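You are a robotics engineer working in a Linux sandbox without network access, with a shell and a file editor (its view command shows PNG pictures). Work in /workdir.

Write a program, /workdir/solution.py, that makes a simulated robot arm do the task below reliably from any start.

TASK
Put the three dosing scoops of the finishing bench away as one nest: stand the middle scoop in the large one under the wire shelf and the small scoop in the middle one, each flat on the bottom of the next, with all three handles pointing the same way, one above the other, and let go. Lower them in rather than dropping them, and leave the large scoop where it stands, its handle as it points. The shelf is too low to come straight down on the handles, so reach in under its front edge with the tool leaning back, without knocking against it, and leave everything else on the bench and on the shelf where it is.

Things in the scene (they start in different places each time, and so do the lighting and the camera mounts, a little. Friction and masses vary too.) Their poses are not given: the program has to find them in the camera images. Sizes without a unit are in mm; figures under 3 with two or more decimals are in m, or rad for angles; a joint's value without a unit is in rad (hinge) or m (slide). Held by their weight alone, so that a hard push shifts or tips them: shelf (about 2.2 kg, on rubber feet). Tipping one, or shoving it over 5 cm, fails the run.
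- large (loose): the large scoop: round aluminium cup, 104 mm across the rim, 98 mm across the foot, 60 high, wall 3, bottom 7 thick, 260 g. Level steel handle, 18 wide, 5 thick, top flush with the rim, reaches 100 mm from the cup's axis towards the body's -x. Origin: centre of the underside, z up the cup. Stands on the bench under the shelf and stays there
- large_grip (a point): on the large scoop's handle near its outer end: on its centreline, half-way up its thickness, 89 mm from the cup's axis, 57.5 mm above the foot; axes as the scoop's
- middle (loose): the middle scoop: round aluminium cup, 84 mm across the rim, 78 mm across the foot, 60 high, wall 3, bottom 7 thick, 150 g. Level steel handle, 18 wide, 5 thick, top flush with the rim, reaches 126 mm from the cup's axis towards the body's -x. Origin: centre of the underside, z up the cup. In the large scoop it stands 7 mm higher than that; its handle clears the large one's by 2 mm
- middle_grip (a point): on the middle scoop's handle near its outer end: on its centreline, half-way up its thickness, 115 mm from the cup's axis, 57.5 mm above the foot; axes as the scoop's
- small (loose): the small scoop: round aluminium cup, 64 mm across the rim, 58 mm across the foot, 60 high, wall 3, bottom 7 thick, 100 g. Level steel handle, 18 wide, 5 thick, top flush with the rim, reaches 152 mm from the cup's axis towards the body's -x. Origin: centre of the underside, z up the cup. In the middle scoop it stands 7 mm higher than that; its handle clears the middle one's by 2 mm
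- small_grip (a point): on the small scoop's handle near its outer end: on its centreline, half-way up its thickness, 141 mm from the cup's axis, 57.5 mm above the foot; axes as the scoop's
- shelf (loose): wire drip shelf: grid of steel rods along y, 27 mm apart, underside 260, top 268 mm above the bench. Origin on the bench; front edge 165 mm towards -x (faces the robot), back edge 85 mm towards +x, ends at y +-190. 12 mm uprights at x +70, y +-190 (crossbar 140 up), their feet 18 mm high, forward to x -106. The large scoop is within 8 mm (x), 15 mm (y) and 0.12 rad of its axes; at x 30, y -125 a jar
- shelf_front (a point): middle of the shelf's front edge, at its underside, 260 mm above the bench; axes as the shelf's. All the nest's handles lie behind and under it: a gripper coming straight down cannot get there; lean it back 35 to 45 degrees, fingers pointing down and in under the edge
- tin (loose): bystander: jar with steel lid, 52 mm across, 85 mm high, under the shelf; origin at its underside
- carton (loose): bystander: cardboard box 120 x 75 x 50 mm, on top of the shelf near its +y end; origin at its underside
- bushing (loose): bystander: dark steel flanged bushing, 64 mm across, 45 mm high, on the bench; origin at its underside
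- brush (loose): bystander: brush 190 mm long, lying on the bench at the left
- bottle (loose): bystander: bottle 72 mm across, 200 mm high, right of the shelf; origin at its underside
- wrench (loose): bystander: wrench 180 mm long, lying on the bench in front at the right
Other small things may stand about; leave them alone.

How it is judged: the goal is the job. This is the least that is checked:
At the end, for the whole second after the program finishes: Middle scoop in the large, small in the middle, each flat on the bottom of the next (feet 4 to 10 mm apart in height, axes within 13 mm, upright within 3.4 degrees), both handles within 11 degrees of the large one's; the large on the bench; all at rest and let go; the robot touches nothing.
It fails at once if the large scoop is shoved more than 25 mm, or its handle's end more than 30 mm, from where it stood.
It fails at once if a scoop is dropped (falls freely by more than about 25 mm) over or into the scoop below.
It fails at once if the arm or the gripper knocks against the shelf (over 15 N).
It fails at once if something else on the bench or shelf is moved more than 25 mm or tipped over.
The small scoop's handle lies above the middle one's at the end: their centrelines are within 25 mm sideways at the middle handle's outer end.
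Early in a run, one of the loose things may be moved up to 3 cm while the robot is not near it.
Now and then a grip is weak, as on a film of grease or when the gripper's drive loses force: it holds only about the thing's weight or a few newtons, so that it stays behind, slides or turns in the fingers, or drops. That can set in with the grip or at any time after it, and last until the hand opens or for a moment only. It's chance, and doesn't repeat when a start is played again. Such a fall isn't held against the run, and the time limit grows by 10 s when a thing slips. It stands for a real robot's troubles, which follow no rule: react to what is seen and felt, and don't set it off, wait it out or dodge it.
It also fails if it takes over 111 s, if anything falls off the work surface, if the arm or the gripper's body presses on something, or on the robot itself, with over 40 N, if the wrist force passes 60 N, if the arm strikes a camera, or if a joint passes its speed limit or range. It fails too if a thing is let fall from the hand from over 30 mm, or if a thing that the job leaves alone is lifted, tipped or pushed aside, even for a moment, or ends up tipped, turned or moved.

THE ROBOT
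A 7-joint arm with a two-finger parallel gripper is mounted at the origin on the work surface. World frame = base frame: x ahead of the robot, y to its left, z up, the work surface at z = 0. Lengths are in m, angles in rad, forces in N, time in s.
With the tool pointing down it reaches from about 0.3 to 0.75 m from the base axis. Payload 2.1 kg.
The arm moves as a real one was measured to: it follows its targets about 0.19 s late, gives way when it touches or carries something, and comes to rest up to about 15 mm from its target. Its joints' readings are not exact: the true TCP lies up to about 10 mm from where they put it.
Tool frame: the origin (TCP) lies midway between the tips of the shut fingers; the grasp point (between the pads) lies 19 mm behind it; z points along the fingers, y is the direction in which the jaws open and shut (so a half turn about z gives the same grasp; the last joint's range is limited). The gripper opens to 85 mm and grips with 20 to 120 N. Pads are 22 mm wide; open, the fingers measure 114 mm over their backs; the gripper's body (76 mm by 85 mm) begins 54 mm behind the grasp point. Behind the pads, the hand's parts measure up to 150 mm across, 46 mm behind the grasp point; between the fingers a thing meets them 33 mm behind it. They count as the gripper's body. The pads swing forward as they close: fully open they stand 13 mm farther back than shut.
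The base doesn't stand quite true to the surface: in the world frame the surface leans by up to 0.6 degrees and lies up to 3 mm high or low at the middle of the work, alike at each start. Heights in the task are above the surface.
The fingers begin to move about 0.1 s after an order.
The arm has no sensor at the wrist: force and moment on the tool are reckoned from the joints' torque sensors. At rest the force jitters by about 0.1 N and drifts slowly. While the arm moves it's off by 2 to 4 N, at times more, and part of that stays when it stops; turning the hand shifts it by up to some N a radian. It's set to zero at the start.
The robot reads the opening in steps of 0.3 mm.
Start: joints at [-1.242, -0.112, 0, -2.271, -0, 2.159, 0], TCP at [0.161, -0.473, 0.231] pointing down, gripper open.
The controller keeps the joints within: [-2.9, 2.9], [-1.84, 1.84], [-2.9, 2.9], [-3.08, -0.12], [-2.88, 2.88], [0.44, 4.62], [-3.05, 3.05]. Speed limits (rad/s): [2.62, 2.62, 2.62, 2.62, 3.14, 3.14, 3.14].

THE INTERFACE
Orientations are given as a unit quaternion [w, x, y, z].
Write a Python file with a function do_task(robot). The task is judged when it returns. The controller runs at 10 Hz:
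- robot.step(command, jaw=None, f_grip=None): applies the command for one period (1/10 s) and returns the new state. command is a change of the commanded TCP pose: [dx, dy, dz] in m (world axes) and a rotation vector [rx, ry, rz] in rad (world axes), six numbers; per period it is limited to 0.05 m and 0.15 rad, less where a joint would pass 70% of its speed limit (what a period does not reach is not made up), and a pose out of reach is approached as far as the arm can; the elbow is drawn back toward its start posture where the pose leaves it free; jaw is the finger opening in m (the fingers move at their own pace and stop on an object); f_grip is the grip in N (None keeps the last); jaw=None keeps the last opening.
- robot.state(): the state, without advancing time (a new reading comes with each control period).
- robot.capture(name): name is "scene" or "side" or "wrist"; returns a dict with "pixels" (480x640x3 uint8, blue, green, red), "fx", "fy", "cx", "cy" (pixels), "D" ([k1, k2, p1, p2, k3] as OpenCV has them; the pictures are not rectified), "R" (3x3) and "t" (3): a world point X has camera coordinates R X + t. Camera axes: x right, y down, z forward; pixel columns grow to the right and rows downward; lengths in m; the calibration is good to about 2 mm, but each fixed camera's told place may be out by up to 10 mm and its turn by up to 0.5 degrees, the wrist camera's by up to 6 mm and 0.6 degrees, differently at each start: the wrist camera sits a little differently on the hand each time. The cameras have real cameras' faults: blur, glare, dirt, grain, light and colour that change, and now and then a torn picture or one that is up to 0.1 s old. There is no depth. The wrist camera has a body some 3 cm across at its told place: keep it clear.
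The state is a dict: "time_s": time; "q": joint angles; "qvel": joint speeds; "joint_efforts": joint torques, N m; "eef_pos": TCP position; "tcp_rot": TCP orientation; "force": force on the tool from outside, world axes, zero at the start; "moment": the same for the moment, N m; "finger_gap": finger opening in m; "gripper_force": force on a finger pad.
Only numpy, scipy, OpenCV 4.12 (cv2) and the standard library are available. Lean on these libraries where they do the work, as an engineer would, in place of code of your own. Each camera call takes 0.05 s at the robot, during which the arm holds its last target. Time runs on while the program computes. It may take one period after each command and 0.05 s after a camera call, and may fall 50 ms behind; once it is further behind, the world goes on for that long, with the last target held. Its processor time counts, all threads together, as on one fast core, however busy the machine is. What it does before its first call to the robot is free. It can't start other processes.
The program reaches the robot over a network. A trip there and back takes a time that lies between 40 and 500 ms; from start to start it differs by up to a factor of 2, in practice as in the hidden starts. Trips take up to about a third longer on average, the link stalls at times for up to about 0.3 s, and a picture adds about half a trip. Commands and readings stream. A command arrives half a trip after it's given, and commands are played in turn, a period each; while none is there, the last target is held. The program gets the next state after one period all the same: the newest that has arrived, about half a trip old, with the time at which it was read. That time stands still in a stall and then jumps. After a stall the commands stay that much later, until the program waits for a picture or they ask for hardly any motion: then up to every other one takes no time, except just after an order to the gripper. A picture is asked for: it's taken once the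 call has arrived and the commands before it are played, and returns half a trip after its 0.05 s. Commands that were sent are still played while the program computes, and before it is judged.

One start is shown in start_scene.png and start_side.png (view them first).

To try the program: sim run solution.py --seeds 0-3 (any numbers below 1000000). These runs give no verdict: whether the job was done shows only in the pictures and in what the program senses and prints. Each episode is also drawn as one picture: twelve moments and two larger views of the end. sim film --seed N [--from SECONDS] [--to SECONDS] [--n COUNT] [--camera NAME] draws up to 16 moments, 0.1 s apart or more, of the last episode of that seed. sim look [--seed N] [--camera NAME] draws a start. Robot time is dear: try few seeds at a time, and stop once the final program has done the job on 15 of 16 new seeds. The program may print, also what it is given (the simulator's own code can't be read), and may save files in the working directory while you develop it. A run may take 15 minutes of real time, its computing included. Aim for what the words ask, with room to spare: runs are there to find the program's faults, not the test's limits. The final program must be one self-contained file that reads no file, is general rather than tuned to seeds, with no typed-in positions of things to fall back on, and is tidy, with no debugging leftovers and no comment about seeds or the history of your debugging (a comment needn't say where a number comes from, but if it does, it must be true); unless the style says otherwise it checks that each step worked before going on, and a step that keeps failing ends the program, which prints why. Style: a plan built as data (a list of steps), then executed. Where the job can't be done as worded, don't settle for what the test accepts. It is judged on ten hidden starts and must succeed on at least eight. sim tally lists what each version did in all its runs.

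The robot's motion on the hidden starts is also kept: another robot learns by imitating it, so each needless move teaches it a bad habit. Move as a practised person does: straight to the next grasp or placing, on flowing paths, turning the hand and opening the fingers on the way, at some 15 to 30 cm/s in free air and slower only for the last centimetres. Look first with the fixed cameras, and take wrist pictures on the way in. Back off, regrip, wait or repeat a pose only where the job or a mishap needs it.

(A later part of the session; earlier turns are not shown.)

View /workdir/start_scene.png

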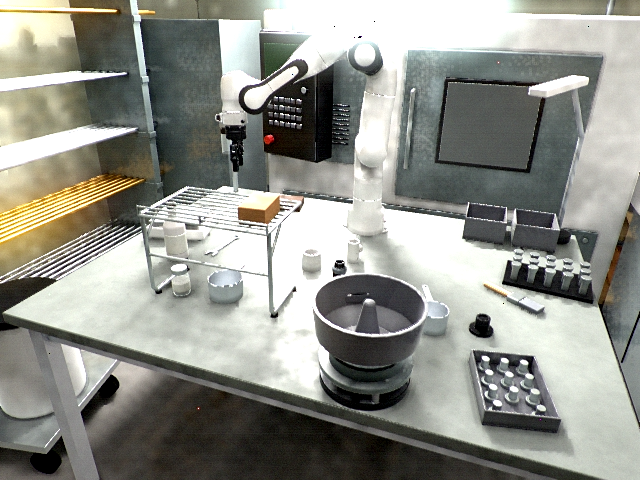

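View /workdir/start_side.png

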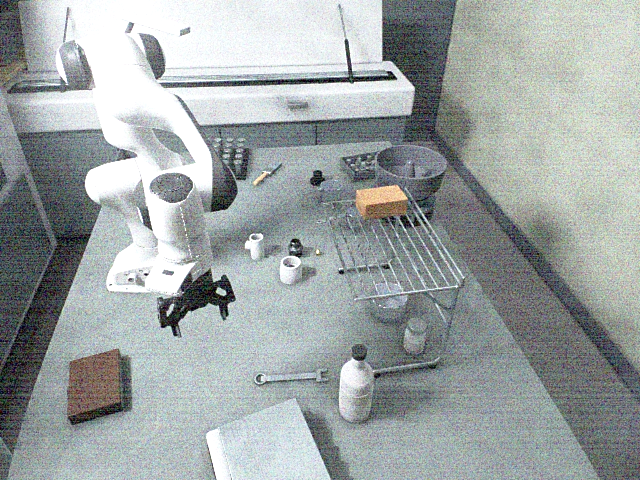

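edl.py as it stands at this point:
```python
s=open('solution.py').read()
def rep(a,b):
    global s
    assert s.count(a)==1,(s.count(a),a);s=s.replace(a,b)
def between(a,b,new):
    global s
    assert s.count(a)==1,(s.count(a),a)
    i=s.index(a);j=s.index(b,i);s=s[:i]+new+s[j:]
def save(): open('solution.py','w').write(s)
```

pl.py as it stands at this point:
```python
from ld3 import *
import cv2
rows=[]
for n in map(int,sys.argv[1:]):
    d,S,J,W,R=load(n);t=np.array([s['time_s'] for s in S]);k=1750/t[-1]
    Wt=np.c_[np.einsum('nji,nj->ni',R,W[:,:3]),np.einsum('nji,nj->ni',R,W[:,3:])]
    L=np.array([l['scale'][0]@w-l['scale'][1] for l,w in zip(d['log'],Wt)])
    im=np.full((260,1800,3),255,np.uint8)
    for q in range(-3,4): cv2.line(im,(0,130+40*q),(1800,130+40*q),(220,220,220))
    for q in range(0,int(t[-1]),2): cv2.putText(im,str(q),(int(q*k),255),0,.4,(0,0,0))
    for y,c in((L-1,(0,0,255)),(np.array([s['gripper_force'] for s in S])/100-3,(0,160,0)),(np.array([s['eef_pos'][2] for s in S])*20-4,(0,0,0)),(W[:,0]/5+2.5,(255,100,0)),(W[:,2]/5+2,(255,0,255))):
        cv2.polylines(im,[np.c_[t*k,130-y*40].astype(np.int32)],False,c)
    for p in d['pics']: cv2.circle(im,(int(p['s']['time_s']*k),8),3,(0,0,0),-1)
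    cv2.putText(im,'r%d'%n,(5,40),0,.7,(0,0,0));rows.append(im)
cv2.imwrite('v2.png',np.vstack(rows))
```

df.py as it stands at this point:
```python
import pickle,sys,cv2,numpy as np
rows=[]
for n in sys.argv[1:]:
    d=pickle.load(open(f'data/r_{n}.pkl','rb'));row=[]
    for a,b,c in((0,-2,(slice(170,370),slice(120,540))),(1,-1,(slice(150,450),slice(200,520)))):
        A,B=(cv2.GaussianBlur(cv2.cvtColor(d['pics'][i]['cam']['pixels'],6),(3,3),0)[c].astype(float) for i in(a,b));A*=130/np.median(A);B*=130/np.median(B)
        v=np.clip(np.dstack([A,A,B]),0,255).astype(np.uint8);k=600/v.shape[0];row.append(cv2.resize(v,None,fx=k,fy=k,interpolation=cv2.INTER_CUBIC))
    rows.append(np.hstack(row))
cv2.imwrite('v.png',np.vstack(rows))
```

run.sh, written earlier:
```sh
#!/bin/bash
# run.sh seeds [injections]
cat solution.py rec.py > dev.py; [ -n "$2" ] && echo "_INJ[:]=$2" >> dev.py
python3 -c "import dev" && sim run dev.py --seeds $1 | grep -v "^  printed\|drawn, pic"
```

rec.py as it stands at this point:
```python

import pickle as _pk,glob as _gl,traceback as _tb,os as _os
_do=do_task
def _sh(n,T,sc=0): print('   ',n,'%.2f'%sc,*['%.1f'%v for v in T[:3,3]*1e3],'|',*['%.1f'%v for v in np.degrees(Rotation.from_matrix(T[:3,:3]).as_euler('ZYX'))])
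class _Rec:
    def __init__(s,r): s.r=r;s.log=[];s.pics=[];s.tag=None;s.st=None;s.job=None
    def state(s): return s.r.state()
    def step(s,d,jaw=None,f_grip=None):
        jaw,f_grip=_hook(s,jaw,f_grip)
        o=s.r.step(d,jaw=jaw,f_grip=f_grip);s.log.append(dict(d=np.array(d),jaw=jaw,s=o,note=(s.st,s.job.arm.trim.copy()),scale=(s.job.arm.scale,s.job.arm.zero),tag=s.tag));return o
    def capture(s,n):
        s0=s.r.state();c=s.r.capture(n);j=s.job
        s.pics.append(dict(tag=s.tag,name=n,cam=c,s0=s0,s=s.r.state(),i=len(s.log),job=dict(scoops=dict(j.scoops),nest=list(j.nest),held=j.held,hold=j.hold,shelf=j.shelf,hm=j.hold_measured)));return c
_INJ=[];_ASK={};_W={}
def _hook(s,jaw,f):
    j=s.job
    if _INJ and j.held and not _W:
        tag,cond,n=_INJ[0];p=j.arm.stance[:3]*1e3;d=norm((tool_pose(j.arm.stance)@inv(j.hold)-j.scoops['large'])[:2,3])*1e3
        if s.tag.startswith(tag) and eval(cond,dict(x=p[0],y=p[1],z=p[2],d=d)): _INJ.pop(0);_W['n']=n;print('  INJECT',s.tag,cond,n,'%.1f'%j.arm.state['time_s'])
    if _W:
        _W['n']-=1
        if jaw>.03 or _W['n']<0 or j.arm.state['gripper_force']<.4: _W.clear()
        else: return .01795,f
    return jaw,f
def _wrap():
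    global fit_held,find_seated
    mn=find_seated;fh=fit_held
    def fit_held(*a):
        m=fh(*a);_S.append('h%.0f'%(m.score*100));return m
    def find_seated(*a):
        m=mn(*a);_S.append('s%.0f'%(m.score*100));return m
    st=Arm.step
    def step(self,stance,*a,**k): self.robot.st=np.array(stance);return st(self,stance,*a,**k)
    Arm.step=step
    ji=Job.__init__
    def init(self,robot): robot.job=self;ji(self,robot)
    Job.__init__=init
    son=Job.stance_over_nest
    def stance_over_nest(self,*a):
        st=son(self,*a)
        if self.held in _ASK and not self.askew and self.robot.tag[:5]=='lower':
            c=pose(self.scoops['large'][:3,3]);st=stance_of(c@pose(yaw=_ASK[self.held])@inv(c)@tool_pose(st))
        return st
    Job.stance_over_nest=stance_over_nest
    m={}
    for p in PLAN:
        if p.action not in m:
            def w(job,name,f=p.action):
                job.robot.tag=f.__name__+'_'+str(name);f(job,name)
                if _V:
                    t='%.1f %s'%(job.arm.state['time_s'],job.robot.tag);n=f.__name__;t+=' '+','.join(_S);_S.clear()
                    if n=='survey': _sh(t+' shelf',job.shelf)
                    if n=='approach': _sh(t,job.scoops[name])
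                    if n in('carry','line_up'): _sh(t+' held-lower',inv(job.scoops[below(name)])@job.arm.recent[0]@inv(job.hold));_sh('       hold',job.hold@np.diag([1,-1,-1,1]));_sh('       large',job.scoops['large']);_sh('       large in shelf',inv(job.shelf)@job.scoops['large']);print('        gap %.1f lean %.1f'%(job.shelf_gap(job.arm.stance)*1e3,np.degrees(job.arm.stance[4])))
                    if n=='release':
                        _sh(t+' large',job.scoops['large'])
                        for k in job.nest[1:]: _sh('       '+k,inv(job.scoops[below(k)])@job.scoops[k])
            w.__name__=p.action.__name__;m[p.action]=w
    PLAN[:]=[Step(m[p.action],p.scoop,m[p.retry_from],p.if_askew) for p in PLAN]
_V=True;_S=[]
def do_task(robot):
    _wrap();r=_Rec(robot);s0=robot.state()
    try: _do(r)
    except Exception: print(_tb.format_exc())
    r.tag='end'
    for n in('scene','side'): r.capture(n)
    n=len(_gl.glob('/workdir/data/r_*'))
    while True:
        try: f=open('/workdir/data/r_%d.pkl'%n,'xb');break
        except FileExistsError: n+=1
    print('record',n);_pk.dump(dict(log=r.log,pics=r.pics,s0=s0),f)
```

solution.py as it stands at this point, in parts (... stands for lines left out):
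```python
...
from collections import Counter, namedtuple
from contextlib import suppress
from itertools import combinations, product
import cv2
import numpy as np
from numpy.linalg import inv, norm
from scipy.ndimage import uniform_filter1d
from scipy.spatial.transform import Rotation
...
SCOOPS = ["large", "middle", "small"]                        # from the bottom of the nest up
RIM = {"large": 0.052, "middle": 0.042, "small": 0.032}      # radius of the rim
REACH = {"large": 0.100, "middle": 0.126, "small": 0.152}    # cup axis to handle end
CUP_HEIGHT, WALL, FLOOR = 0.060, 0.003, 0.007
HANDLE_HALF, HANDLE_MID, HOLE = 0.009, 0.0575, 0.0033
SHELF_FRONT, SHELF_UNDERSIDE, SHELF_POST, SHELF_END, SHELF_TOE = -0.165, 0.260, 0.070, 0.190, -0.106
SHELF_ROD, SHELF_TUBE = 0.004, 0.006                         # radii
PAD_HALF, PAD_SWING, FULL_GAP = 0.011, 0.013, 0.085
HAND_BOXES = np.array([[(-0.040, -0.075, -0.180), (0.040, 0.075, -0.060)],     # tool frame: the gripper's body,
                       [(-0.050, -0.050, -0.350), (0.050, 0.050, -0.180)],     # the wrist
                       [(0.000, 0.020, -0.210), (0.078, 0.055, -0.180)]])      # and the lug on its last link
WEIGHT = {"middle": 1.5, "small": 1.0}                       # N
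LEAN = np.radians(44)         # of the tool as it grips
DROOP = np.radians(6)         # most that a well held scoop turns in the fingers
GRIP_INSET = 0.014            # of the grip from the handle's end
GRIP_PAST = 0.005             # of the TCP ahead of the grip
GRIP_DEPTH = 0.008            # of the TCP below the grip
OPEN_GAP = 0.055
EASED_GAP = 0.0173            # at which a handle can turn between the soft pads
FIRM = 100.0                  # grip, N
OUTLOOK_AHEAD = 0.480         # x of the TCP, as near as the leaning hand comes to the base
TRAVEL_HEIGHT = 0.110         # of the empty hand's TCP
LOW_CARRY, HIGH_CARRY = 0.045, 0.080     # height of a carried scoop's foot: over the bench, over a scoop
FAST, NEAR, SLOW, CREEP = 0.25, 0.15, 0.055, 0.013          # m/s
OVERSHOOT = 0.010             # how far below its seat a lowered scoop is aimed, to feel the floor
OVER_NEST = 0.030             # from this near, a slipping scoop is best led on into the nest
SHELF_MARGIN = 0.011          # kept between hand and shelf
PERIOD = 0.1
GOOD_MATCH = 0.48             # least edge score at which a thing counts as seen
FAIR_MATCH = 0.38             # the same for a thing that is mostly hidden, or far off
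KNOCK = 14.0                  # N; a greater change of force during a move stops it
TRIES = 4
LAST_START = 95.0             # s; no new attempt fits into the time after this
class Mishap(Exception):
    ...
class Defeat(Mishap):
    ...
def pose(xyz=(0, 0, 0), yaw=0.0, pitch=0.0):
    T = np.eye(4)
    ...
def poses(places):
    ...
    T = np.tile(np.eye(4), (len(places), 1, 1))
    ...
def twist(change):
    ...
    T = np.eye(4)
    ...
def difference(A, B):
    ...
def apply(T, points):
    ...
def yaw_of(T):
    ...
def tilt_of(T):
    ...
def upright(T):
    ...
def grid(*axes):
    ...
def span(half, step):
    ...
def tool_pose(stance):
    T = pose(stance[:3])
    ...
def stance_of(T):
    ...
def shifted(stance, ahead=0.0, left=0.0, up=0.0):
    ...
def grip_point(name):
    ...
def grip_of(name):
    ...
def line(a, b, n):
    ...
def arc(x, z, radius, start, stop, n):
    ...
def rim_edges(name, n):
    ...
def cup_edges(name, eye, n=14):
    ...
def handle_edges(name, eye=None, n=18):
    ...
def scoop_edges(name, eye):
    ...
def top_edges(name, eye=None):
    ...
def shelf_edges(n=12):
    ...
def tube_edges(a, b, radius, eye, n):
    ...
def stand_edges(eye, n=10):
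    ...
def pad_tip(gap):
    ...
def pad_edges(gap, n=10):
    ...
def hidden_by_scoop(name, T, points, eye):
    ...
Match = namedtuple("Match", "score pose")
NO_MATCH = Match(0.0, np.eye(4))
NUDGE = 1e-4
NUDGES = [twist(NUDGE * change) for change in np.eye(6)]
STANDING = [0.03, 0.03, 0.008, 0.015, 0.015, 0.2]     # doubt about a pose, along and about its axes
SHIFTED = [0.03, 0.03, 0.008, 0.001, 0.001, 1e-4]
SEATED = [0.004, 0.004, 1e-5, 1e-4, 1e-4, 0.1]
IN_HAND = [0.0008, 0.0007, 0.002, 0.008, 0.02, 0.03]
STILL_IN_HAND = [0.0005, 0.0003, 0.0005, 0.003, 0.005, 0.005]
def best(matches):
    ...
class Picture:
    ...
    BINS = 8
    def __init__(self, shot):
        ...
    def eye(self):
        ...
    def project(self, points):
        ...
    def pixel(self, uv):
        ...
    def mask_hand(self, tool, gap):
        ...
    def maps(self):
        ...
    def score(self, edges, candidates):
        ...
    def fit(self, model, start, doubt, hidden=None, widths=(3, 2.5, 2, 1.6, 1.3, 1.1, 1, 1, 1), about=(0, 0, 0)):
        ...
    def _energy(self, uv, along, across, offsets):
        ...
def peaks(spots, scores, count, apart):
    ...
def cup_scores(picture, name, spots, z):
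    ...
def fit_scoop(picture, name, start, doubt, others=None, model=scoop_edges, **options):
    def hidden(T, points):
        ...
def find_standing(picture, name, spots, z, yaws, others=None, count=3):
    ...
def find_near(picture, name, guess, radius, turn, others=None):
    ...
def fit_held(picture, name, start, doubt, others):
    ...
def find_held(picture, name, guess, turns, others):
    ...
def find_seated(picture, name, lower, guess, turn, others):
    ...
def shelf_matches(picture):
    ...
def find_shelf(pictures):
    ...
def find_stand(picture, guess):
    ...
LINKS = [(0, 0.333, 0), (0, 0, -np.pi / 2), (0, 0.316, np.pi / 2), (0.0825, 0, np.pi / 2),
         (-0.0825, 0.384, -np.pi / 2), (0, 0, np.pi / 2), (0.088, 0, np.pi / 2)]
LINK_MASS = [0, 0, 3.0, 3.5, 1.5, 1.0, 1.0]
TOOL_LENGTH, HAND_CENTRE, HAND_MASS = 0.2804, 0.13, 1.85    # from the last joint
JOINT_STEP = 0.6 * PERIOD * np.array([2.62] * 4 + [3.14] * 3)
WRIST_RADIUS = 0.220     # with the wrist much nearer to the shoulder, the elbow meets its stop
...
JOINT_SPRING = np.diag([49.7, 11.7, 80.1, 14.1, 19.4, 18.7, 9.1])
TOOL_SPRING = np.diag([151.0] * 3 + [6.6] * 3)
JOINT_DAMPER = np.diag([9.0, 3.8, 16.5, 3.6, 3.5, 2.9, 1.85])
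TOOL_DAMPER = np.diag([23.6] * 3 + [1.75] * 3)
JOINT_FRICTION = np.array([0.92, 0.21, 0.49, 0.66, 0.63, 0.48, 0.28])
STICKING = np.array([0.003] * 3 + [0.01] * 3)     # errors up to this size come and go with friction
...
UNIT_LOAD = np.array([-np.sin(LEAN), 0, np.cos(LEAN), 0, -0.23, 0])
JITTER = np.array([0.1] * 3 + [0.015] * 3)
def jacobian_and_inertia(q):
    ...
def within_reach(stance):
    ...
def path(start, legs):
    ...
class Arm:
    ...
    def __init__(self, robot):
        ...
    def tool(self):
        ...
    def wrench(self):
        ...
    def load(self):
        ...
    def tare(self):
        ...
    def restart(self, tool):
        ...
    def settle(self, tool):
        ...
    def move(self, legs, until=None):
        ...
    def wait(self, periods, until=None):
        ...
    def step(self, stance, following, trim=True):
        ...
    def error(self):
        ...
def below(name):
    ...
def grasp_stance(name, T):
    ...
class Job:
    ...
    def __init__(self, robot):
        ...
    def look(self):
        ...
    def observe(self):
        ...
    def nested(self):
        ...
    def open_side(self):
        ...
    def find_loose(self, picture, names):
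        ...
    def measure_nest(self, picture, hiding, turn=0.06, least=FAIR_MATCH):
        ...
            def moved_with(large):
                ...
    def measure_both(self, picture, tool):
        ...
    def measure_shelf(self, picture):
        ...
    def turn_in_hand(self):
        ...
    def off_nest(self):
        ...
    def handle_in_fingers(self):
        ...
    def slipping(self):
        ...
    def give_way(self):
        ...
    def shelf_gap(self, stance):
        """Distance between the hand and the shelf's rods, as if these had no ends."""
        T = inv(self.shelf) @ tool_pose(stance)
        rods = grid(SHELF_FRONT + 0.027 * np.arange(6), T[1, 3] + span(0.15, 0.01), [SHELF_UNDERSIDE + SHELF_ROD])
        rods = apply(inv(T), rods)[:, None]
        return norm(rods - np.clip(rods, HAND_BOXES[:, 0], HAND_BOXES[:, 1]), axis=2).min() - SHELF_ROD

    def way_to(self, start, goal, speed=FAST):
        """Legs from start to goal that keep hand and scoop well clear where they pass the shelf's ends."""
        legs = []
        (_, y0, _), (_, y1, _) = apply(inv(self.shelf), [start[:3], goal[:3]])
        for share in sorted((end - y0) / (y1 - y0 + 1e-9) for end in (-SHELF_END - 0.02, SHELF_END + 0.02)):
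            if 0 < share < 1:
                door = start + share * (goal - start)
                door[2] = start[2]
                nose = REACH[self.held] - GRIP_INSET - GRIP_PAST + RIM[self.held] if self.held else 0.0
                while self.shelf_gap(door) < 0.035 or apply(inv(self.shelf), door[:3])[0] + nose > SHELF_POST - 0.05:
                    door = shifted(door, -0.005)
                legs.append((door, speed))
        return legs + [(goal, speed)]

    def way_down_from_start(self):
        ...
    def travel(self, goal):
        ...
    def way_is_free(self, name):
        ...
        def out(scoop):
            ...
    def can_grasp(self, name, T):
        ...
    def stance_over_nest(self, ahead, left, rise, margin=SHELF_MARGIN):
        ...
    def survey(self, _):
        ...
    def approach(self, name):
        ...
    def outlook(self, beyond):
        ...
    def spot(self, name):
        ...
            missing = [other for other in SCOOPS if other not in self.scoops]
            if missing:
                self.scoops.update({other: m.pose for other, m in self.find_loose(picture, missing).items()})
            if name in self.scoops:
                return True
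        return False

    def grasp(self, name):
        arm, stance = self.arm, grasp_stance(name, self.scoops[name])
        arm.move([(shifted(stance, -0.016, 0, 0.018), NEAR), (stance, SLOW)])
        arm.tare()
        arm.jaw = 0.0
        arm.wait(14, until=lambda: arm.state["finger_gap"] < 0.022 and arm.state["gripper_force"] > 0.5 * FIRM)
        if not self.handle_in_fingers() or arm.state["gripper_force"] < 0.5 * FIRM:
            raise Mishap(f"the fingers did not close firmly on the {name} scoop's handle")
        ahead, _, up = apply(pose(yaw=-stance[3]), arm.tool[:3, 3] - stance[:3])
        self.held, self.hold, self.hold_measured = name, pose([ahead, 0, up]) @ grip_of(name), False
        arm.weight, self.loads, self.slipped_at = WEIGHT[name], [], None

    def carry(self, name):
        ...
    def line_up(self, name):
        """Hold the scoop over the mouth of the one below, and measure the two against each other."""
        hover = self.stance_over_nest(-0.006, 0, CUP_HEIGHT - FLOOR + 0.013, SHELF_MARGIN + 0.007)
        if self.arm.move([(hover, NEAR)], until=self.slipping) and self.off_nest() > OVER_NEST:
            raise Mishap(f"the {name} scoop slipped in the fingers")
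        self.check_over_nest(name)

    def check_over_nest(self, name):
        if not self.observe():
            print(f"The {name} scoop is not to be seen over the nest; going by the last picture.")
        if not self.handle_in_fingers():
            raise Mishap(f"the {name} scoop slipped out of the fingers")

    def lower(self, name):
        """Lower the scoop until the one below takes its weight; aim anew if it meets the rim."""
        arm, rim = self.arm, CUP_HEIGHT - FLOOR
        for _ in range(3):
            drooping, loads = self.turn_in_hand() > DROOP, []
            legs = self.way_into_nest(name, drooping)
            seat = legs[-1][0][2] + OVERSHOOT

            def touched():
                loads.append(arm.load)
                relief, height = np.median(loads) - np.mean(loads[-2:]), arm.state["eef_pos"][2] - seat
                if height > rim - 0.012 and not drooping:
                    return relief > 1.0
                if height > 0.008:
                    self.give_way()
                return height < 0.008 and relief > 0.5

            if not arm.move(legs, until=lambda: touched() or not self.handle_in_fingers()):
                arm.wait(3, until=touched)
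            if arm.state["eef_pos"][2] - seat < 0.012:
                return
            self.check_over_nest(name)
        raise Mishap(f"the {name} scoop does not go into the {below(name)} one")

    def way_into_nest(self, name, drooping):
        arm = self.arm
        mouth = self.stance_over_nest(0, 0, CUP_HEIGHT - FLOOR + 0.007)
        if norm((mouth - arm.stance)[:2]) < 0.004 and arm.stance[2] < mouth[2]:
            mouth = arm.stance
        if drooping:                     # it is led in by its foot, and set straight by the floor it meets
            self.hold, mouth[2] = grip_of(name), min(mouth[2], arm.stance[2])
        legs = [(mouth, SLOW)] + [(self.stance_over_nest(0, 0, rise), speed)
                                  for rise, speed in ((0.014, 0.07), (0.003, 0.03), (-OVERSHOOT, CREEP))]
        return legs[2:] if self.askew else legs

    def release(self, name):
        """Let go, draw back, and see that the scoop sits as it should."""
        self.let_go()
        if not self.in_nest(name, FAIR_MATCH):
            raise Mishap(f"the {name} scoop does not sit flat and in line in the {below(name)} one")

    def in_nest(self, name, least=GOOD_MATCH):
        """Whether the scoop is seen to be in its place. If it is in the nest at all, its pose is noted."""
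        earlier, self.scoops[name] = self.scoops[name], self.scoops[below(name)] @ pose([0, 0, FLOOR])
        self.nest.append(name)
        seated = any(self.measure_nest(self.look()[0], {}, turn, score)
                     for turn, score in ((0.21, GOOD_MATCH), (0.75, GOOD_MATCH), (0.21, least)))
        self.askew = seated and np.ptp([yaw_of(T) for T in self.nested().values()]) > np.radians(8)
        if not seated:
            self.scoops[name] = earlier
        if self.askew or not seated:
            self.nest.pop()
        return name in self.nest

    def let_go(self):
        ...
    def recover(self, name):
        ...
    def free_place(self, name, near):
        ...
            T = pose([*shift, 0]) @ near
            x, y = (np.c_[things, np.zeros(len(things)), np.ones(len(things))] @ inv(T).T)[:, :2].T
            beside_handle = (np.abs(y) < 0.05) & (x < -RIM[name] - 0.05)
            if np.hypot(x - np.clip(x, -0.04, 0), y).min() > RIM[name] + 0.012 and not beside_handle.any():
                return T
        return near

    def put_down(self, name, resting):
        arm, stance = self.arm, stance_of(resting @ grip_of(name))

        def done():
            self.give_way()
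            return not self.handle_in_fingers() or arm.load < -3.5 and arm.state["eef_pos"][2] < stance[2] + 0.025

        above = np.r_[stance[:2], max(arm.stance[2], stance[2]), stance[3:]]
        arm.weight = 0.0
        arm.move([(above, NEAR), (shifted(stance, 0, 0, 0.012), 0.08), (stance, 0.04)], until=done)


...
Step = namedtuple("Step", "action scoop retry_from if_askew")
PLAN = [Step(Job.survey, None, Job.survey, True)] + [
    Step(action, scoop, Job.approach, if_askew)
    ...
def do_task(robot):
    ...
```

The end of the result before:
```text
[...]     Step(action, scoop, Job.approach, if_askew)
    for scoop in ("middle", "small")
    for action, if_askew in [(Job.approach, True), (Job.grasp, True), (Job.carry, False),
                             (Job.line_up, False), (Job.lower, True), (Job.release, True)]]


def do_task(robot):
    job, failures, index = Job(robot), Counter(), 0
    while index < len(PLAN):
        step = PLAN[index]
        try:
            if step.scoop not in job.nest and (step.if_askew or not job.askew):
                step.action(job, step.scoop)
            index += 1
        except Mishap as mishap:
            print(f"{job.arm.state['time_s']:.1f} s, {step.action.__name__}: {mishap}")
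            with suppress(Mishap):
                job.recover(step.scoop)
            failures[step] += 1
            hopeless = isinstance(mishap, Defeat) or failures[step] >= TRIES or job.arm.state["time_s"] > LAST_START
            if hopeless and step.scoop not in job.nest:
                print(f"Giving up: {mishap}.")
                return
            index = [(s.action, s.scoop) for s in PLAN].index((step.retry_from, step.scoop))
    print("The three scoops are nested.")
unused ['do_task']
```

```bash
cd /workdir && python3 - <<'E'
from edl import *
between("    def check_over_nest(self","    def lower(self",'''    def check_over_nest(self, name):
        if not self.handle_in_fingers():
            raise Mishap(f"the {name} scoop slipped out of the fingers")
        if not self.observe():
            print(f"The {name} scoop is not to be seen over the nest; going by the last picture.")

''')
rep("def way_to(self, start, goal, speed=FAST):","def way_to(self, start, goal):")
rep("legs.append((door, speed))\n        return legs + [(goal, speed)]","legs.append((door, FAST))\n        return legs + [(goal, FAST)]")
rep('''    def way_into_nest(self, name, drooping):
''','''    def way_into_nest(self, name, drooping):
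        """Legs from the mouth of the scoop below to just past its floor."""
''')
rep('''    def grasp(self, name):
''','''    def grasp(self, name):
        """Slide the open fingers onto the end of the handle, and close them."""
''')
rep('''    def put_down(self, name, resting):
''','''    def put_down(self, name, resting):
        """Stand the held scoop at the pose resting."""
''')
rep('''    def in_nest(self, name, least=GOOD_MATCH):
        """Whether the scoop is seen to be in its place. If it is in the nest at all, its pose is noted."""''','''    def in_nest(self, name, least=GOOD_MATCH):
        """Whether the scoop is seen to be in its place. If it is in the nest at all, its pose is noted.

        A second picture is searched more widely, and a third need only match with the score least.
        """''')
save()
s=open('rec.py').read().replace("else: return .01795,f","else: return (.0183 if _W['n']>1500 else .01795),f");open('rec.py','w').write(s)
E
./run.sh 15 "[('line_up_middle','d<130',999),('lower_middle','z<140',2000),('line_up_small','d<130',2000)]" | grep -v "^               \(hold\|large\)"; python3 pl.py 16; python3 df.py 16; sim tally | tail -2
```

```text
seed 15: ran (47.86 s, 2.41 s of it while the program computed)
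  peaks (forces smoothed over 0.04 s; joint_speed as a share of its limit): {'wrist_N': 3.51, 'joint_speed': 0.4}
        0.8 survey_None  shelf 0.00 618.6 -249.0 0.0 | -4.9 0.0 0.0
        7.4 approach_middle  0.00 583.3 305.5 7.4 | 13.8 -0.5 0.0
        12.5 carry_middle h77,h72,h77,h77,h70,h72 held-lower 0.00 -53.7 109.3 77.6 | -5.8 1.9 -0.0
            gap 35.8 lean 43.8
      INJECT line_up_middle d<130 999 12.5
    13.3 s, line_up: the middle scoop slipped in the fingers
        17.5 approach_middle  0.00 581.4 -137.6 0.2 | -4.5 -0.1 0.4
        20.8 carry_middle h79,h67,h66,h79,h67,h67 held-lower 0.00 -43.8 98.2 77.4 | 0.9 0.8 0.2
            gap 26.8 lean 44.2
        22.5 line_up_middle h74 held-lower 0.00 -0.6 -5.1 81.4 | -0.2 -5.2 -0.2
            gap 15.4 lean 50.4
      INJECT lower_middle z<140 2000 22.5
    24.3 s, lower: the middle scoop slipped out of the fingers
        28.4 approach_small h56,h55,h42,h41,h55,h55,s69 0.00 645.8 180.2 7.6 | 6.3 -0.9 0.5
        32.7 carry_small h75,h70,h64,h75,h70,h62,s67 held-lower 0.00 -52.9 94.3 71.9 | 0.6 0.9 0.4
            gap 49.2 lean 43.8
      INJECT line_up_small d<130 2000 32.7
    33.5 s, line_up: the small scoop slipped in the fingers
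        36.5 approach_small  0.00 547.6 -144.6 0.2 | 6.0 -1.8 1.2
        40.0 carry_small h72,h60,h66,h72,h66,h60,s64 held-lower 0.00 -44.6 102.6 74.4 | 0.0 0.4 0.4
            gap 42.1 lean 43.9
        41.8 line_up_small h70,s66 held-lower 0.00 -4.7 -1.6 82.4 | 1.8 0.2 -1.4
            gap 13.6 lean 44.1
        45.8 release_small s65,s68 large 0.00 622.9 -257.8 1.7 | -5.3 -0.9 0.3
               middle 0.00 1.1 -5.7 7.0 | -0.1 0.0 -0.0
               small 0.00 -8.6 0.4 7.0 | -0.7 0.0 -0.0
    The three scoops are nested.
    record 16
1 run
version 13, dev.py: 1 runs, on seeds 15; peak wrist force 4 N, highest fall 58 mm, largest shift of a thing to be left alone 4 mm
The program as it stands hasn't run.
```

View /workdir/v.png

```bash
cd /workdir && md5sum solution.py && sim run solution.py --seeds 100-103; sim tally | tail -2
```

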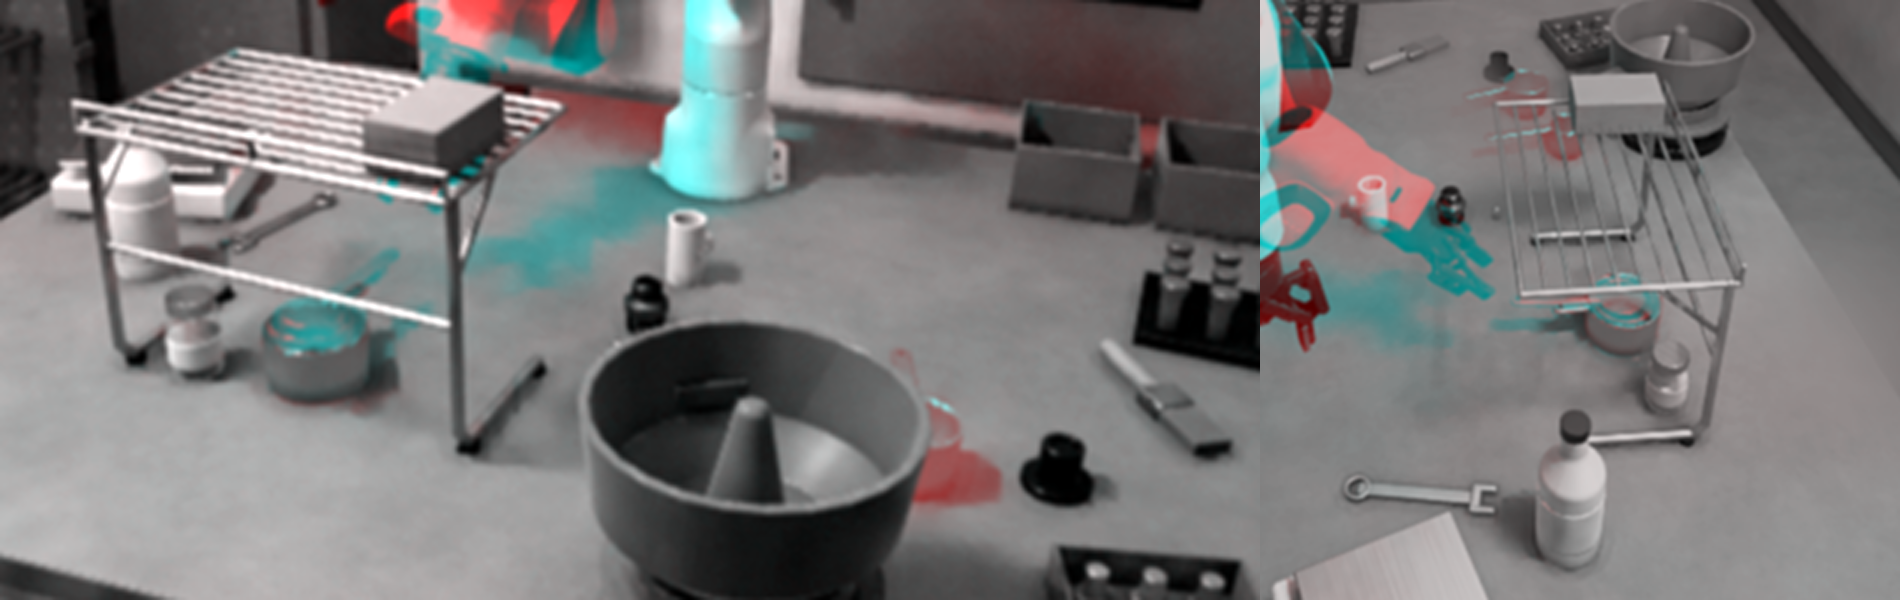

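```text
cd7916666ff10a6d59545a884adabbbb  solution.py
seed 100: ran (32.54 s, 1.61 s of it while the program computed)
  peaks (forces smoothed over 0.04 s; joint_speed as a share of its limit): {'wrist_N': 2.59, 'joint_speed': 0.37}
  printed:
    The three scoops are nested.
seed 101: ran (47.74 s, 1.72 s of it while the program computed)
  peaks (forces smoothed over 0.04 s; joint_speed as a share of its limit): {'wrist_N': 4.47, 'joint_speed': 0.4}
  printed:
    11.1 s, carry: the middle scoop slipped in the fingers
    17.9 s, carry: the middle scoop slipped in the fingers
    The three scoops are nested.
seed 102: ran (31.67 s, 1.52 s of it while the program computed)
  peaks (forces smoothed over 0.04 s; joint_speed as a share of its limit): {'wrist_N': 3.06, 'joint_speed': 0.4}
  printed:
    The three scoops are nested.
seed 103: ran (35.31 s, 1.48 s of it while the program computed)
  peaks (forces smoothed over 0.04 s; joint_speed as a share of its limit): {'wrist_N': 2.92, 'joint_speed': 0.43}
  printed:
    The three scoops are nested.
seed 100 drawn, picture: /workdir/pics/film_29_100.png
seed 101 drawn, picture: /workdir/pics/film_29_101.png
seed 102 drawn, picture: /workdir/pics/film_29_102.png
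seed 103 drawn, picture: /workdir/pics/film_29_103.png
4 run
version 13, dev.py: 1 runs, on seeds 15; peak wrist force 4 N, highest fall 58 mm, largest shift of a thing to be left alone 4 mm
version 14, solution.py as it stands: 4 runs, on seeds 100-103; peak wrist force 4 N, highest fall 0 mm, largest shift of a thing to be left alone 1 mm
```

View /workdir/pics/film_29_101.png

```bash
cd /workdir && sim run solution.py --seeds 104-109 | grep -v "printed:"; sim tally | tail -1
```

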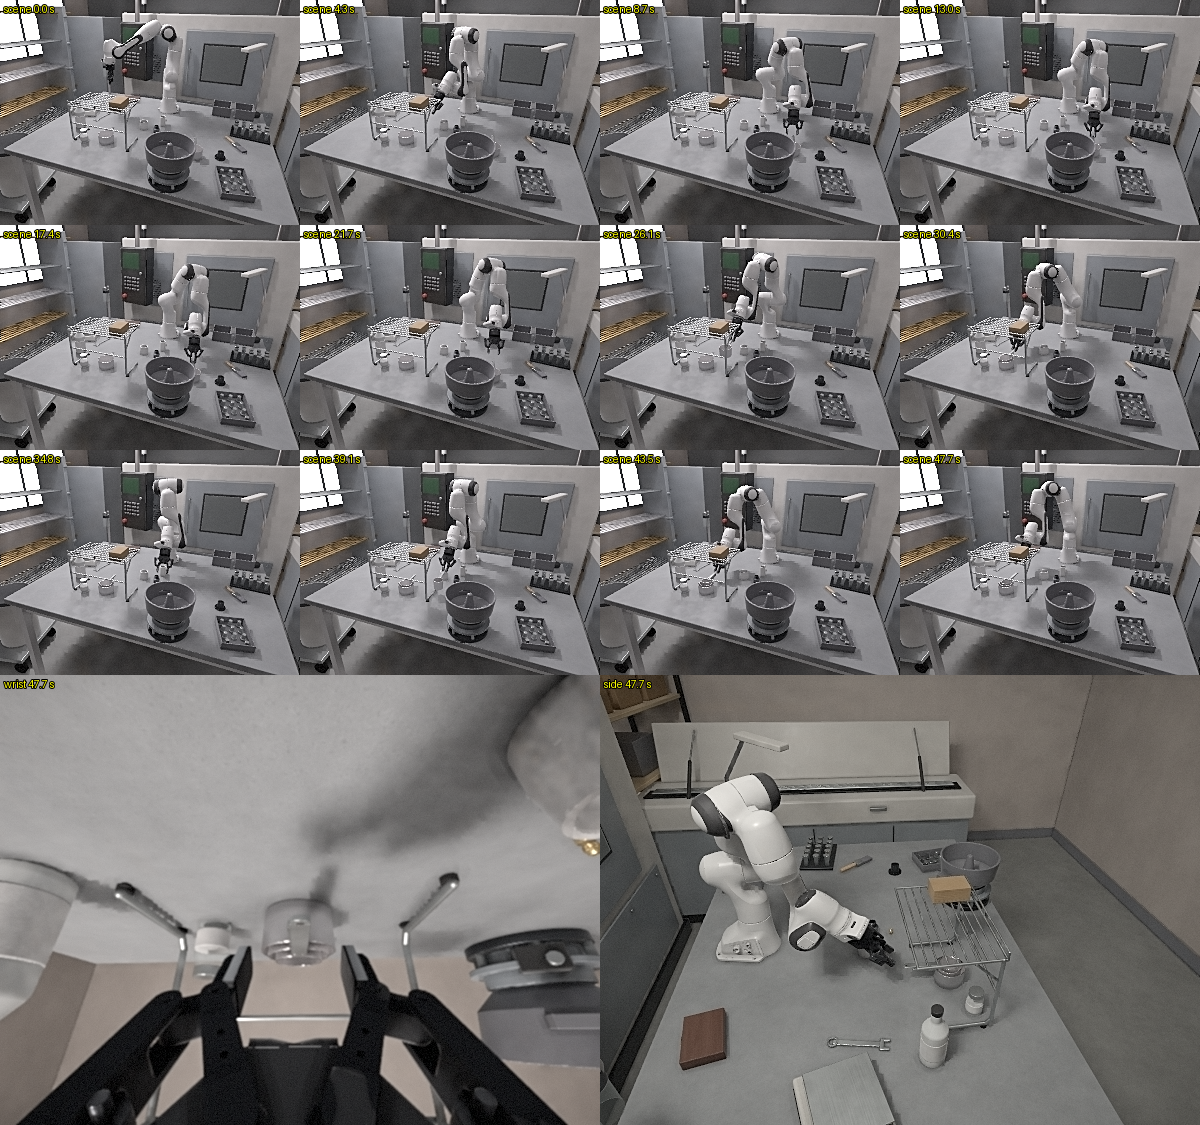

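```text
seed 104: ran (30.64 s, 1.47 s of it while the program computed)
  peaks (forces smoothed over 0.04 s; joint_speed as a share of its limit): {'wrist_N': 2.5, 'joint_speed': 0.37}
    The three scoops are nested.
seed 105: ran (31.93 s, 1.43 s of it while the program computed)
  peaks (forces smoothed over 0.04 s; joint_speed as a share of its limit): {'wrist_N': 2.75, 'joint_speed': 0.41}
    The three scoops are nested.
seed 106: ran (33.23 s, 1.4 s of it while the program computed)
  peaks (forces smoothed over 0.04 s; joint_speed as a share of its limit): {'wrist_N': 2.3, 'joint_speed': 0.34}
    The three scoops are nested.
seed 107: ran (32.83 s, 1.51 s of it while the program computed)
  peaks (forces smoothed over 0.04 s; joint_speed as a share of its limit): {'wrist_N': 2.59, 'joint_speed': 0.43}
    The three scoops are nested.
seed 108: ran (32.03 s, 1.38 s of it while the program computed)
  peaks (forces smoothed over 0.04 s; joint_speed as a share of its limit): {'wrist_N': 2.67, 'joint_speed': 0.44}
    The three scoops are nested.
seed 109: ran (31.41 s, 1.41 s of it while the program computed)
  peaks (forces smoothed over 0.04 s; joint_speed as a share of its limit): {'wrist_N': 2.28, 'joint_speed': 0.36}
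    The three scoops are nested.
seed 104 drawn, picture: /workdir/pics/film_35_104.png
seed 105 drawn, picture: /workdir/pics/film_35_105.png
seed 106 drawn, picture: /workdir/pics/film_35_106.png
seed 107 drawn, picture: /workdir/pics/film_35_107.png
seed 108 drawn, picture: /workdir/pics/film_35_108.png
seed 109 drawn, picture: /workdir/pics/film_35_109.png
6 run
version 14, solution.py as it stands: 10 runs, on seeds 100-109; peak wrist force 4 N, highest fall 0 mm, largest shift of a thing to be left alone 2 mm
```

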